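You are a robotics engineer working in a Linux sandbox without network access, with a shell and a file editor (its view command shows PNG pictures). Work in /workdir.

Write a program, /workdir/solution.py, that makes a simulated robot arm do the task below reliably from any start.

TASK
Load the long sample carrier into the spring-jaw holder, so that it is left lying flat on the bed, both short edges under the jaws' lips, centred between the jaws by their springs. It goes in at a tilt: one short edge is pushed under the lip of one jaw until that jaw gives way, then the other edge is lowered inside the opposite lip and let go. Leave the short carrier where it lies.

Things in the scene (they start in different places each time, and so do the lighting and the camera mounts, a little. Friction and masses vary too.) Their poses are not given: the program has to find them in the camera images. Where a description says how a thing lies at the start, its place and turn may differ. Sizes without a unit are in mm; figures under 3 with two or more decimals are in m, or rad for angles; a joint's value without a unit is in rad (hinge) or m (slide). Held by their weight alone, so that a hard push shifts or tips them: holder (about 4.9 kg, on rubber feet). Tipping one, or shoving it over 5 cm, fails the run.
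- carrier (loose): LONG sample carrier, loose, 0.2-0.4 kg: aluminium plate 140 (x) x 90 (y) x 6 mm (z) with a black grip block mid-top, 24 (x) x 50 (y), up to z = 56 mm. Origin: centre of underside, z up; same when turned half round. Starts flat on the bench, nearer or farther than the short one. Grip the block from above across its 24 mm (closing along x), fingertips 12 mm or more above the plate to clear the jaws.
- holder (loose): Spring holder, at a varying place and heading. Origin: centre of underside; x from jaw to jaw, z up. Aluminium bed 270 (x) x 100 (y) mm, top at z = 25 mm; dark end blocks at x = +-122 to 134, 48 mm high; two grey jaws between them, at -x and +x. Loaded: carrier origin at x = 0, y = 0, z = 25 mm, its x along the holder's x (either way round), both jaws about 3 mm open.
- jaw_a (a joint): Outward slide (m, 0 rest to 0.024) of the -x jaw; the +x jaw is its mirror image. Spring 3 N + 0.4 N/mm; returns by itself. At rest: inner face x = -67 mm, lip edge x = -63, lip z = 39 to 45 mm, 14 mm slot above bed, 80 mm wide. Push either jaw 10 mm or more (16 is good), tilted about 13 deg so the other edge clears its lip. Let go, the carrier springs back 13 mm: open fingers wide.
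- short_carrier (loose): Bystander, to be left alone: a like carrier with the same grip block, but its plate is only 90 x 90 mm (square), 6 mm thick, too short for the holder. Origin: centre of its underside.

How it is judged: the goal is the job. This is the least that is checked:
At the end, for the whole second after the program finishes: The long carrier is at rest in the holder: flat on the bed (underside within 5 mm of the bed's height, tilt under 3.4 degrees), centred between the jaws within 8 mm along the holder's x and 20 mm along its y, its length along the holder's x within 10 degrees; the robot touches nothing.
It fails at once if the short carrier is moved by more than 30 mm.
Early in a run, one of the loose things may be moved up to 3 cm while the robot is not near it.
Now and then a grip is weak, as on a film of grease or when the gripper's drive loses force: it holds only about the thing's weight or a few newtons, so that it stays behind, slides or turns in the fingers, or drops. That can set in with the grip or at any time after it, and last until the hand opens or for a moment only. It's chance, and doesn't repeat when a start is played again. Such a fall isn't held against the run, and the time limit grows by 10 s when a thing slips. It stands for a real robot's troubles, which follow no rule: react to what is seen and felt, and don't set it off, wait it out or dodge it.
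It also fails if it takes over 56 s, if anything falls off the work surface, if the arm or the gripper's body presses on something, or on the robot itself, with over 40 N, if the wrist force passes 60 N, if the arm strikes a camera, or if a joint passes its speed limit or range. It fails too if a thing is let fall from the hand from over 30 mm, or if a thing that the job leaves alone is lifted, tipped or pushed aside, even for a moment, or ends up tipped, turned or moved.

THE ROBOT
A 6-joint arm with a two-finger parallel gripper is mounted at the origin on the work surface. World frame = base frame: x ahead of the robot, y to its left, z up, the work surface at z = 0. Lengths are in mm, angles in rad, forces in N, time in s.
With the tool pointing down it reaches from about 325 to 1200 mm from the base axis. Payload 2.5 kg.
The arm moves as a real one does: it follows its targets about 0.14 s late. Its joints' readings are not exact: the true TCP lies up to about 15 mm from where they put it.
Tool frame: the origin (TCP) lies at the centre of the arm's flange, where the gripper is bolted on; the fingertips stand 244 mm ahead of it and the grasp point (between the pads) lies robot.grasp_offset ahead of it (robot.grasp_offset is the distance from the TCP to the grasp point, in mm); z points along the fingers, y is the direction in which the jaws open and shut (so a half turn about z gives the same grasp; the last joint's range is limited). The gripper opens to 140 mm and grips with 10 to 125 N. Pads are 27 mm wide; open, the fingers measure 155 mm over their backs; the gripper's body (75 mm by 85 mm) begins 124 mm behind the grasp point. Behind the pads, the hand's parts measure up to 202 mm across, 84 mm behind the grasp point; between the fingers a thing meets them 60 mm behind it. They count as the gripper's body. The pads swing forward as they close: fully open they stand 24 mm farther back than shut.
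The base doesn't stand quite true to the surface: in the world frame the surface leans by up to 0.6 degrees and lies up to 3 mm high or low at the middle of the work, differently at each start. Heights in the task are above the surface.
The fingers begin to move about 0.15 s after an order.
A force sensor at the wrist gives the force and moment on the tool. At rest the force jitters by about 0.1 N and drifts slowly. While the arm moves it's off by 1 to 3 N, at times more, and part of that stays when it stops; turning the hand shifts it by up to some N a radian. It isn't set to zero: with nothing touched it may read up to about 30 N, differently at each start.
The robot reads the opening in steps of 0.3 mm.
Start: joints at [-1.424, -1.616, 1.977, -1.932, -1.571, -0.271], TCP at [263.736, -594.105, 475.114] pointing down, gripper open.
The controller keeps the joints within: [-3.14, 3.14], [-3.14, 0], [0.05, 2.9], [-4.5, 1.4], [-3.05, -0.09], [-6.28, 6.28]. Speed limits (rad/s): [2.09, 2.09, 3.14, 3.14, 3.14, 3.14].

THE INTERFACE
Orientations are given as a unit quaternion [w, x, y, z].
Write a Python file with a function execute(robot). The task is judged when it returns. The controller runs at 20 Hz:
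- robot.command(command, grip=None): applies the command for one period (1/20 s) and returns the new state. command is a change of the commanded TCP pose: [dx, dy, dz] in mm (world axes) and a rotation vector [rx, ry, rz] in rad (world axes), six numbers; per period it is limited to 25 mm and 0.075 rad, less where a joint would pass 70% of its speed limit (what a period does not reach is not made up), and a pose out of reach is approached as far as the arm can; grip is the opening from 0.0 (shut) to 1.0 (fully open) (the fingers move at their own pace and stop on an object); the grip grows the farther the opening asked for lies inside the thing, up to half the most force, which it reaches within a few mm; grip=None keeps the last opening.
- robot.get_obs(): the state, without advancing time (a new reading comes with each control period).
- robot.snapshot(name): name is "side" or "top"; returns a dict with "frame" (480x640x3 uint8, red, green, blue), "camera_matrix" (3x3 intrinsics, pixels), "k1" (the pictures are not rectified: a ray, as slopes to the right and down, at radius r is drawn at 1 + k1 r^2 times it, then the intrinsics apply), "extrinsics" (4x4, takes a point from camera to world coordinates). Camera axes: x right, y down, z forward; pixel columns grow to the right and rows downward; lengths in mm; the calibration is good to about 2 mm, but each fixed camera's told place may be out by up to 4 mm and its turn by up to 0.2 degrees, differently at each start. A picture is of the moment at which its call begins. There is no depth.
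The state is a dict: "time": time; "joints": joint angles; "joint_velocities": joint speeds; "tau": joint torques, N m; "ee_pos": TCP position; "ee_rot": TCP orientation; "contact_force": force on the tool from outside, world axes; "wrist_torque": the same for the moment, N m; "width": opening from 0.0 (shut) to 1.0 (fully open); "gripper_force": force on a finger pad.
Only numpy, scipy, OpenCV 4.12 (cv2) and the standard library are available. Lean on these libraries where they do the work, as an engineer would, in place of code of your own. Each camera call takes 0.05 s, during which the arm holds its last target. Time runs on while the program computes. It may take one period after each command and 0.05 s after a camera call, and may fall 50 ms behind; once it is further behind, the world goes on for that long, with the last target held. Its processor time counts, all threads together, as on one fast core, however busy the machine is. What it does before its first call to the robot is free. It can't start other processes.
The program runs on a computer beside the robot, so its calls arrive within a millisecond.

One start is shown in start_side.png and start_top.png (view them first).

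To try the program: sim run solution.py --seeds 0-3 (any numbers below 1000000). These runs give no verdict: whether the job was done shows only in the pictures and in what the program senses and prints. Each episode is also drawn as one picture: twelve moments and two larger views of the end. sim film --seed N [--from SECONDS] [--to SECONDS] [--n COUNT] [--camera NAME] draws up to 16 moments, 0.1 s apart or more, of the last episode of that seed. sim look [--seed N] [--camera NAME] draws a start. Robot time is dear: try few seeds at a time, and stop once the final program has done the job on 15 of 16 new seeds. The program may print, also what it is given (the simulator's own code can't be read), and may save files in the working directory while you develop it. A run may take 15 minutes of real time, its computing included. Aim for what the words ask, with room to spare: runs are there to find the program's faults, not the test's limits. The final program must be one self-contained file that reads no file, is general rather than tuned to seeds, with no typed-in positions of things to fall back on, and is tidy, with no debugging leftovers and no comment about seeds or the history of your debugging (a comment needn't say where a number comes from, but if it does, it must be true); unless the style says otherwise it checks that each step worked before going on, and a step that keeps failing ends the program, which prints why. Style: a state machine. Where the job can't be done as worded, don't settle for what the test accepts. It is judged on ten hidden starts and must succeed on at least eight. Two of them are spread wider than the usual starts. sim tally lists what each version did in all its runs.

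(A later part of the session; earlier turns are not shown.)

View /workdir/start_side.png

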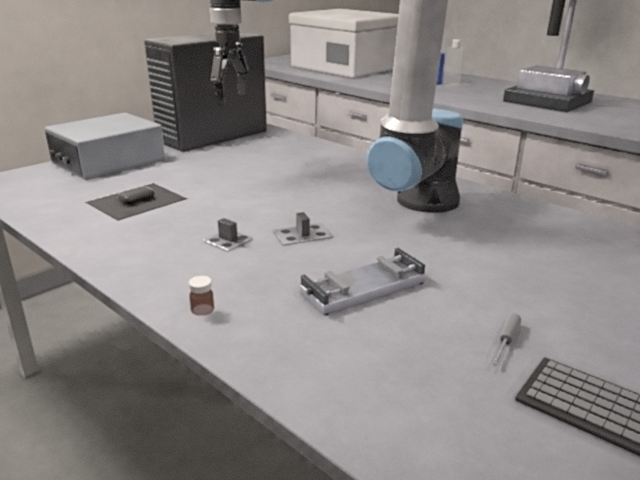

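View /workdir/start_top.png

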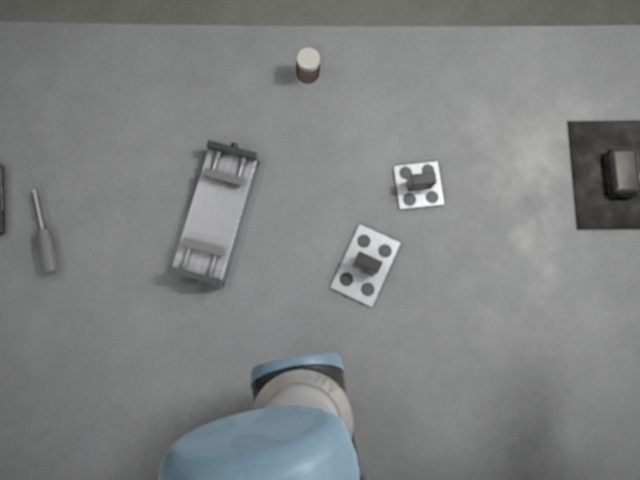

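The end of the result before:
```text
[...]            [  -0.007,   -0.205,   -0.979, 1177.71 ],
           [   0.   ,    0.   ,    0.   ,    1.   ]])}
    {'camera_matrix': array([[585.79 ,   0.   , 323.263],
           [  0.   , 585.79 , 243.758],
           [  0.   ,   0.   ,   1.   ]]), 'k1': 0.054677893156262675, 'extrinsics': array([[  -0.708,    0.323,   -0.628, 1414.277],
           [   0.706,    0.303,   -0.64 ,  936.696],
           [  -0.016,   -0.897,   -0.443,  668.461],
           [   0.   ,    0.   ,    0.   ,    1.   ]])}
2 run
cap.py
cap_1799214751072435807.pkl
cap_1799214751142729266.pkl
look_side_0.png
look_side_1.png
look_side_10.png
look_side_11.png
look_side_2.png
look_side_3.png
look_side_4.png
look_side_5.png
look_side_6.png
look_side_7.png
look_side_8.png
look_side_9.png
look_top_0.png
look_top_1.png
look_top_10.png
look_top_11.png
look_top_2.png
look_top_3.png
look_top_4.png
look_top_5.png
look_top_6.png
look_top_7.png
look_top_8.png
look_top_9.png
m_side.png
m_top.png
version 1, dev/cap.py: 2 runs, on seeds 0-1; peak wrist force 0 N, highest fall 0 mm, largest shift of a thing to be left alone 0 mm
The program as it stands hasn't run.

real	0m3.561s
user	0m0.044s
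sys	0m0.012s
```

```bash
cd /workdir; cat > dev/cap.py <<'E'
import numpy as np, pickle, time, os
def execute(robot):
    d={n:robot.snapshot(n) for n in ('top','side')}
    pickle.dump(d,open(f'/workdir/dev/cap_{time.time_ns()}.pkl','wb'))
E
sim run dev/cap.py --seeds 2-11 | grep seed; 
cat > dev/rect.py <<'E'
import numpy as np,cv2,pickle,glob
def proj(s,P):
    E=s['extrinsics'];c=(P-E[:3,3])@E[:3,:3];xy=c[...,:2]/c[...,2:];xy=xy*(1+s['k1']*(xy**2).sum(-1,keepdims=True));K=s['camera_matrix']
    return xy*[K[0,0],K[1,1]]+K[:2,2]
def rect(s,z,x0,x1,y0,y1,r):
    X,Y=np.meshgrid(np.arange(x0,x1,r),np.arange(y1,y0,-r))
    uv=proj(s,np.dstack([X,Y,X*0+z])).astype('f4')
    return cv2.remap(s['frame'],uv[...,0],uv[...,1],cv2.INTER_CUBIC)
if __name__=='__main__':
    fs=sorted(glob.glob('dev/cap_*.pkl'))
    d=pickle.load(open(fs[5],'rb'))
    cv2.imwrite('dev/a.png',np.vstack([cv2.resize(d['top']['frame'][80:300,200:450],None,fx=5,fy=5,interpolation=cv2.INTER_CUBIC),cv2.resize(d['side']['frame'][220:340,170:420],None,fx=5,fy=5,interpolation=cv2.INTER_CUBIC)])[...,::-1])
    cv2.imwrite('dev/b.png',rect(d['top'],6,350,850,-330,130,1/3)[...,::-1])
E
python3 dev/rect.py
```

View /workdir/dev/a.png

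View /workdir/dev/b.png

```text
seed 2: ran (1.4 s)
seed 3: ran (1.4 s)
seed 4: ran (1.4 s)
seed 5: ran (1.4 s)
seed 6: ran (1.4 s)
seed 7: ran (1.4 s)
seed 8: ran (1.4 s)
seed 9: ran (1.4 s)
seed 10: ran (1.4 s)
seed 11: ran (1.4 s)
```

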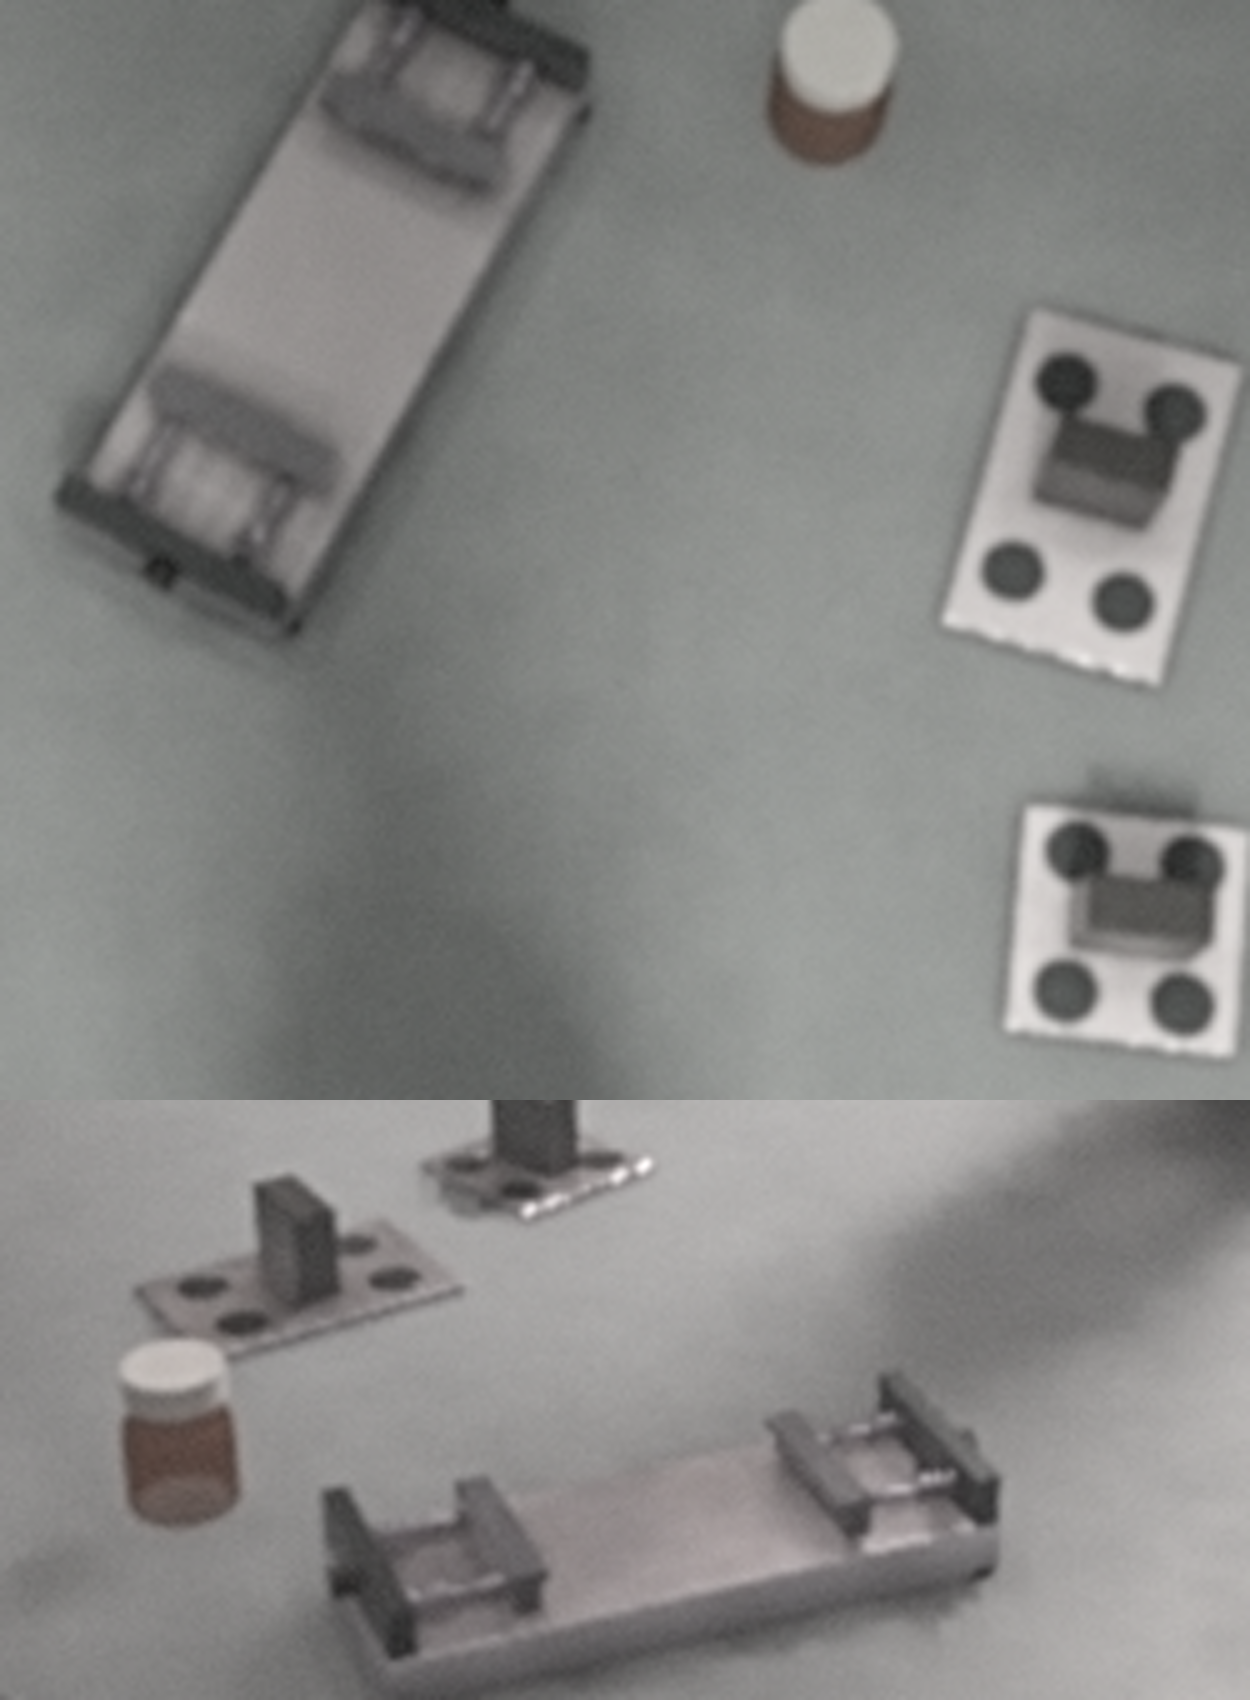

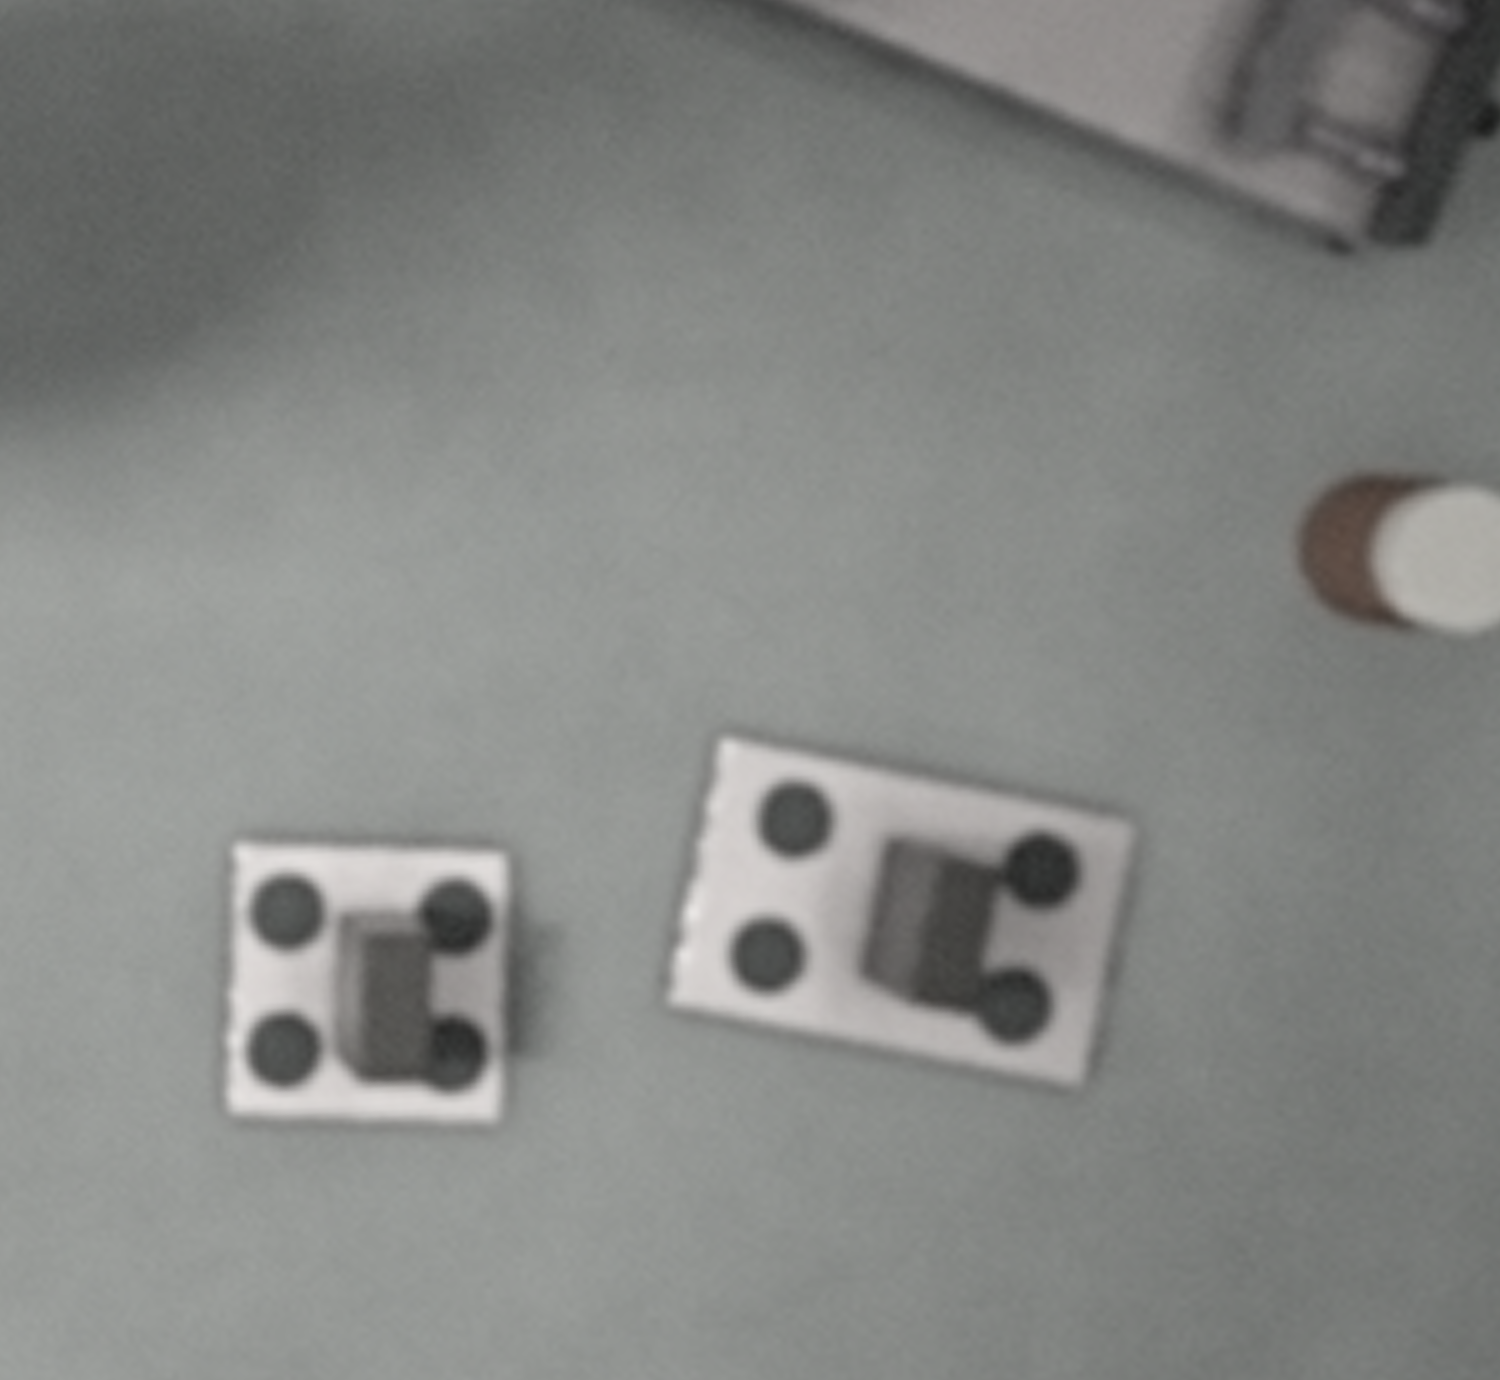

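```bash
cd /workdir; cat > dev/vision.py <<'E'
import itertools

import cv2
import numpy as np
from scipy.optimize import least_squares
from scipy.spatial.transform import Rotation

# ---------------------------------------------------------------- geometry (mm, rad)

X, Y, Z = np.eye(3)


def pose(position=(0, 0, 0), rotvec=(0, 0, 0)):
    T = np.eye(4)
    T[:3, :3] = Rotation.from_rotvec(np.asarray(rotvec, float)).as_matrix()
    T[:3, 3] = position
    return T


def inv(T):
    return np.linalg.inv(T)


def apply(T, points):
    return np.asarray(points, float) @ T[:3, :3].T + T[:3, 3]


def heading(T):
    return np.arctan2(T[1, 0], T[0, 0])


def tilt(T):
    return np.arccos(np.clip(T[2, 2], -1, 1))


def box(x, y, z):
    return np.sort(np.array([x, y, z], float).T, axis=0)


# ---------------------------------------------------------------- vision


class Model:
    """Boxes and dark discs. An outline is signed (1) if its inside is the darker side."""

    def __init__(self, boxes, discs=()):
        self.boxes, self.discs = boxes, discs

    def outline(self, eye):
        """Points on the outlines seen from `eye`: place, tangent, inner point, signedness."""
        rows = []
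        for corners, signed in self.boxes:
            if signed is None:
                continue
            facing = [eye < corners[0], eye > corners[1]]
            for axis, i, j in itertools.product(range(3), (0, 1), (0, 1)):
                a, b = (axis + 1) % 3, (axis + 2) % 3
                if signed:
                    drawn = facing[i][a] != facing[j][b]
                else:
                    drawn = (a, i) == (2, 1) or (b, j) == (2, 1)
                if not drawn:
                    continue
                low, high = corners[:, axis]
                n = max(int((high - low) / (5 if signed else 10)), 2)
                for s in np.linspace(low + 3, high - 3, n):
                    p = np.empty(3)
                    p[[axis, a, b]] = s, corners[i, a], corners[j, b]
                    rows.append([*p, *np.eye(3)[axis], *corners.mean(0), signed])
        for centre in self.discs:
            for angle in np.arange(20) * np.pi / 10:
                c, s = np.cos(angle), np.sin(angle)
                rows.append([*(centre + DISC_RADIUS * np.array([c, s, 0])), -s, c, 0, *centre, 1])
        rows = np.array(rows)
        return rows[~self.hides(rows[:, :3], eye)]

    def hides(self, points, eye):
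        hidden = np.zeros(len(points), bool)
        for corners, _ in self.boxes:
            inner = corners + [[0.2], [-0.2]]
            t = (inner[:, None] - points) / (eye - points + 1e-9)
            hidden |= np.maximum(t.min(0).max(1), 0) < t.max(0).min(1)
        return hidden


DISC_RADIUS = 12.0
SIGNS = list(itertools.product((-1, 1), repeat=2))


def carrier_model(half_length, disc_x):
    return Model([(box((-half_length, half_length), (-45, 45), (0, 6)), 0),
                  (box((-12, 12), (-25, 25), (6, 56)), 1)],
                 [np.array([i * disc_x, j * 23, 6.5]) for i, j in SIGNS])


CARRIER = carrier_model(70, 42)
SHORT_CARRIER = carrier_model(45, 28)
HOLDER = Model([(box((-135, 135), (-50, 50), (4, 25)), 0)]
               + [(box((122 * s, 134 * s), (-50, 50), (25, 48)), 1) for s in (-1, 1)]
               + [(box((63 * s, 83 * s), (-40, 40), (39, 45)), 0) for s in (-1, 1)]
               + [(box((67 * s, 83 * s), (-40, 40), (25, 39)), None) for s in (-1, 1)])


class View:
    """One calibrated picture. `shift` corrects the camera's told place."""

    def __init__(self, shot, shift=0.0):
        self.K, self.k1 = np.array(shot["camera_matrix"]), shot["k1"]
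        self.R = np.array(shot["extrinsics"])[:3, :3]
        self.eye = np.array(shot["extrinsics"])[:3, 3] + shift
        grey = cv2.cvtColor(shot["frame"], cv2.COLOR_RGB2GRAY).astype(np.float32)
        self.grey = cv2.GaussianBlur(grey, (0, 0), 0.6)

    def project(self, points):
        local = (points - self.eye) @ self.R
        slope = local[..., :2] / local[..., 2:]
        slope = slope * (1 + self.k1 * (slope ** 2).sum(-1, keepdims=True))
        return slope * np.diag(self.K)[:2] + self.K[:2, 2]

    def sample(self, pixels):
        return cv2.remap(self.grey, pixels.astype(np.float32), None, cv2.INTER_CUBIC,
                         borderMode=cv2.BORDER_REPLICATE)

    def outline(self, model, T, screens):
        """The model's outline points that none of the (model, pose) `screens` hides."""
        rows = model.outline(apply(inv(T), self.eye))
        for other, at in screens:
            rows = rows[~other.hides(apply(inv(at) @ T, rows[:, :3]), apply(inv(at), self.eye))]
        return rows

    def find_edges(self, rows, T, reach):
        """Search across each outline point for an edge within `reach` pixels."""
        pixel = self.project(apply(T, rows[:, :3]))
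        along = self.project(apply(T, rows[:, :3] + rows[:, 3:6])) - pixel
        normal = along[:, ::-1] * [1, -1] / np.linalg.norm(along, axis=1, keepdims=True)
        outward = pixel - self.project(apply(T, rows[:, 6:9]))
        normal *= np.sign((normal * outward).sum(1, keepdims=True) + 1e-9)
        steps = np.arange(-reach - 1, reach + 1.01, 0.25)
        profile = self.sample(pixel[:, None] + steps[:, None] * normal[:, None])
        slope = (profile[:, 8:] - profile[:, :-8]) / (profile.mean(1, keepdims=True) + 5)
        slope = np.where(rows[:, 9:] > 0, slope, np.abs(slope))
        steps = steps[4:-4]
        best = (slope * (1 - 0.3 * (steps / reach) ** 2)).argmax(1)
        strength = np.clip(slope[np.arange(len(rows)), best] / 0.25, 0, 1)
        strength *= np.abs(steps[best]) < reach
        return pixel + steps[best, None] * normal, normal, strength, steps[best]


FLAT = np.array([1e3, 1e3, 0, 0, 0, 10])
FREE = np.array([1e3, 1e3, 1e3, 10, 10, 10])


def fit(model, guess, views, spread=FLAT, screens=(), reaches=(4, 3, 2, 2)):
    """Pull a pose onto the edges in the pictures.

    `spread` says how far the pose may plausibly lie from the guess along and about the
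    model's own axes (0: fixed). Returns the pose and, for each view, the share of the
    dark outlines that lies on an edge.
    """
    free = spread > 0

    def moved(values):
        step = np.zeros(6)
        step[free] = values * np.repeat([1, 0.01], 3)[free]
        return guess @ pose(step[:3], step[3:]), step[free] / spread[free]

    def residuals(values):
        T, prior = moved(values)
        parts = [3 * prior]
        for view, rows, (target, normal, strength, _) in zip(views, outlines, edges):
            miss = ((view.project(apply(T, rows[:, :3])) - target) * normal).sum(1)
            parts.append(strength * (0.5 + 0.5 * rows[:, 9]) * np.arcsinh(2 * miss) / 2)
        return np.concatenate(parts)

    outlines = [view.outline(model, guess, screens) for view in views]
    if min(rows[:, 9].sum() for rows in outlines) < 15:
        return guess, np.zeros(len(views))
    values, T = np.zeros(free.sum()), guess
    for reach in reaches:
        edges = [v.find_edges(rows, T, reach) for v, rows in zip(views, outlines)]
        values = least_squares(residuals, values, method="lm", max_nfev=40, xtol=1e-3).x
        T = moved(values)[0]
    support = []
    for view, rows in zip(views, outlines):
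        _, _, strength, miss = view.find_edges(rows[rows[:, 9] > 0], T, 2)
        support.append(np.mean(strength * (np.abs(miss) <= 1)))
    return T, np.array(support)


def candidates(view, model, count=3):
    """Level poses at which the model's dark marks match a plan view of the bench."""
    cell = 3.0
    height = 46.0 if model is HOLDER else 6.0
    grid = np.stack(np.meshgrid(np.arange(250, 1050, cell), np.arange(-600, 600, cell), [height]), -1)[:, :, 0]
    plan = np.log(view.sample(view.project(grid)).clip(0) + 5)
    u, v = np.meshgrid(*[np.arange(-20, 21) * cell] * 2)

    def mean_over(mask):
        return cv2.filter2D(plan, -1, (mask / mask.sum()).astype(np.float32))

    def shifted(image, offset):
        return cv2.warpAffine(image, np.c_[np.eye(2), -offset[:2] / cell], image.shape[::-1])

    radius = np.hypot(u, v)
    dark = mean_over((radius > 14) & (radius < 20)) - mean_over(radius < 10)
    best, best_angle = np.zeros_like(plan), np.zeros_like(plan)
    for angle in np.radians(np.arange(-90, 90, 4)):
        turn = pose(rotvec=Z * angle)
        if model is HOLDER:
            x, y = np.moveaxis(np.dstack([u, v]) @ turn[:2, :2], -1, 0)
            bar = mean_over((np.abs(x) < 6) & (np.abs(y) < 48))
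            flank = np.minimum(shifted(bar, 18 * turn[:, 0]), shifted(bar, -18 * turn[:, 0]))
            dark, marks = flank - bar, [128 * X, -128 * X]
        else:
            marks = model.discs
        score = np.min([shifted(dark, m) for m in apply(turn, marks)], axis=0)
        best_angle[score > best] = angle
        best = np.maximum(best, score)
    found = []
    for _ in range(count):
        _, peak, _, (col, row) = cv2.minMaxLoc(best)
        if peak < 0.05:
            break
        found.append((peak,pose([*grid[row, col, :2], 0], Z * best_angle[row, col])))
        cv2.circle(best, (col, row), 8, 0, -1)
    return found
E
cat > dev/tv.py <<'E'
import sys,glob,pickle,time;sys.path.insert(0,'dev')
from vision import *
np.set_printoptions(precision=2,suppress=True,linewidth=200)
cv2.setNumThreads(1)
def crop(v,shot,m,T,R=80,s=4,screens=()):
    c=v.project(T[:3,3]+[0,0,20]);M=np.array([[s,0,s*(R-c[0])],[0,s,s*(R-c[1])]])
    im=cv2.warpAffine(shot['frame'][...,::-1].copy(),M,(2*R*s,2*R*s),flags=cv2.INTER_CUBIC)
    r=v.outline(m,T,screens)
    for p,sg in zip(v.project(apply(T,r[:,:3])),r[:,9]): cv2.circle(im,tuple(np.round(M@[*p,1]).astype(int).tolist()),1,(0,255,0) if sg else (0,0,255),-1)
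    return im
if __name__=='__main__':
  ims=[]
  for f in sorted(glob.glob('dev/cap_*.pkl')):
    d=pickle.load(open(f,'rb'));top,side=View(d['top']),View(d['side'])
    P=[]
    for m in (HOLDER,CARRIER,SHORT_CARRIER):
        t=time.process_time();c=candidates(top,m);t1=time.process_time()
        r=[fit(m,g,[top]) for _,g in c];t2=time.process_time()
        T,s=max(r,key=lambda a:a[1][0])
        T2,s2=fit(m,T,[side],reaches=(6,4,3,2,2))
        print(np.array([p for p,_ in c]),np.array([a[1][0] for a in r]),T[:2,3],round(np.degrees(heading(T)),1),'side',s2,T2[:2,3]-T[:2,3],round(np.degrees(heading(T2)-heading(T)),1),'t %.2f %.2f'%(t1-t,t2-t1))
        if m is HOLDER: ims.append(np.hstack([crop(top,d['top'],m,T),crop(side,d['side'],m,T2)]))
        if m is CARRIER: ims[-1]=np.hstack([ims[-1],np.vstack([crop(top,d['top'],m,T,40),crop(side,d['side'],m,T2,40)])])
    print()
  cv2.imwrite('dev/a.png',np.vstack(ims[:3]))
E
python3 dev/tv.py
```

View /workdir/dev/a.png

```text
[0.26 0.21 0.21] [0.43 0.28 0.25] [551.79 138.98] 24.1 side [0.81] [ 4.82 -4.05] 0.6 t 0.62 0.07
[0.61 0.13 0.13] [0.98 0.29 0.22] [ 584.81 -291.16] 10.4 side [0.91] [ 5.82 -4.39] -1.1 t 0.13 0.07
[0.53 0.19 0.17] [0.85 0.41 0.31] [ 415.07 -163.22] 13.7 side [0.91] [ 1.51 -6.49] -1.2 t 0.12 0.05

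[0.34 0.29 0.26] [0.72 0.51 0.55] [614.41 193.73] -26.2 side [0.82] [-10.04  -4.25] -0.1 t 0.50 0.06
[0.76 0.16 0.16] [0.82 0.25 0.32] [618.09 -15.85] 40.2 side [0.9] [-7.03 -3.46] 0.7 t 0.13 0.10
[0.61 0.19 0.16] [0.82 0.46 0.35] [ 482.42 -151.05] -15.2 side [0.87] [-6.28 -1.56] -1.1 t 0.19 0.04

[0.34 0.29 0.26] [0.52 0.42 0.48] [601.37  80.05] 4.4 side [0.92] [9.64 4.25] -0.5 t 0.37 0.05
[0.63 0.18 0.14] [0.85 0.26 0.34] [ 619.86 -309.96] -12.9 side [0.86] [-1.95  2.48] -1.5 t 0.12 0.08
[0.61 0.22 0.19] [0.78 0.37 0.34] [ 428.29 -163.48] 10.0 side [0.92] [0.04 6.5 ] -3.0 t 0.11 0.05

[0.43 0.37 0.33] [0.74 0.51 0.47] [630.44  89.98] -11.7 side [0.82] [4.49 5.23] 0.5 t 0.37 0.06
[0.86 0.23 0.22] [0.87 0.4  0.28] [483.27 -96.3 ] -16.9 side [0.91] [8.94 5.17] -0.1 t 0.11 0.07
[0.55 0.25 0.2 ] [0.92 0.51 0.25] [ 644.4 -144.6] -22.2 side [0.91] [7.91 5.6 ] -0.7 t 0.11 0.07

[0.39 0.32 0.28] [0.68 0.6  0.24] [456.69 244.93] -21.7 side [0.88] [11.93 14.04] -0.2 t 0.50 0.07
[0.76 0.23 0.16] [0.9  0.31 0.34] [592.61 -58.81] -8.3 side [0.97] [ 9.6  11.43] -0.4 t 0.12 0.05
[0.57 0.22 0.21] [0.74 0.37 0.43] [ 456.48 -152.03] -22.1 side [0.91] [13.74 14.5 ] -0.9 t 0.12 0.05

[0.45 0.35 0.32] [0.9  0.66 0.57] [702.32 143.1 ] -22.9 side [0.78] [5.07 1.86] 0.7 t 0.39 0.05
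[0.67 0.13 0.13] [0.95 0.28 0.23] [ 651.28 -174.01] -11.5 side [0.93] [7.21 1.1 ] 0.1 t 0.13 0.06
[0.73 0.14 0.13] [0.86 0.2  0.23] [ 473.04 -197.34] -1.3 side [0.92] [ 5.51 -1.1 ] -0.7 t 0.12 0.06

[0.34 0.29 0.27] [0.36 0.51 0.32] [555.27 226.33] -15.1 side [0.89] [  7.4  -12.77] 0.2 t 0.39 0.08
[0.67 0.2  0.19] [0.97 0.34 0.34] [642.75 -79.15] 25.5 side [0.98] [ 0.67 -1.94] -0.6 t 0.12 0.05
[0.57 0.22 0.22] [0.78 0.25 0.28] [ 411.88 -167.24] -5.3 side [0.96] [ 3.3  -0.06] -1.2 t 0.11 0.06

[0.3  0.25 0.23] [0.83 0.62 0.41] [641.54  76.91] -6.6 side [0.92] [0.41 3.78] -0.3 t 0.39 0.05
[0.58 0.13 0.09] [0.96 0.28 0.26] [ 541.35 -154.77] -20.8 side [0.91] [-0.28  2.88] -0.0 t 0.12 0.05
[0.45 0.17 0.15] [0.82 0.34 0.51] [ 795.36 -108.61] 7.6 side [0.94] [0.15 3.98] -1.2 t 0.12 0.04

[0.33 0.28 0.27] [0.86 0.59 0.63] [508.48 255.28] 15.2 side [0.71] [-5.76 -4.2 ] 0.1 t 0.39 0.05
[0.78 0.14 0.13] [0.93 0.28 0.34] [ 358.95 -262.65] -23.9 side [0.93] [-7.94 -8.51] -1.1 t 0.12 0.06
[0.65 0.27 0.24] [0.84 0.45 0.27] [ 611.23 -210.96] -16.0 side [0.98] [-5.29 -5.59] -1.4 t 0.12 0.05

[0.44 0.34 0.33] [0.8  0.48 0.55] [617.62 153.77] 14.9 side [0.83] [6.54 6.59] 0.5 t 0.39 0.06
[0.74 0.19 0.09] [0.8  0.25 0.28] [572.37 -86.39] 24.4 side [0.93] [6.3  8.32] -0.0 t 0.12 0.05
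[0.54 0.2  0.16] [0.87 0.46 0.35] [ 663.07 -208.76] -26.0 side [0.89] [ 6.15 10.38] -1.6 t 0.12 0.05

[0.39 0.33 0.3 ] [0.8  0.51 0.5 ] [596.36  90.42] -25.4 side [0.64] [ 9.86 -0.24] -0.1 t 0.37 0.06
[0.61 0.15 0.15] [0.85 0.31 0.29] [ 463.47 -199.78] -4.9 side [0.95] [10.21 -1.35] -0.8 t 0.15 0.05
[0.48 0.23 0.15] [0.85 0.48 0.32] [ 648.19 -191.53] 4.4 side [0.78] [ 9.64 -1.83] -4.5 t 0.12 0.05

[0.17 0.15 0.14] [0.31 0.53 0.22] [622.97 108.38] -19.2 side [0.77] [-2.34  4.43] 0.4 t 0.39 0.08
[0.7  0.18 0.18] [0.89 0.35 0.38] [ 640.79 -177.76] -2.0 side [0.88] [2.47 7.84] -0.5 t 0.13 0.06
[0.51 0.19 0.18] [0.87 0.24 0.34] [ 468.71 -227.46] -18.8 side [0.84] [0.37 3.91] -2.3 t 0.12 0.09
```

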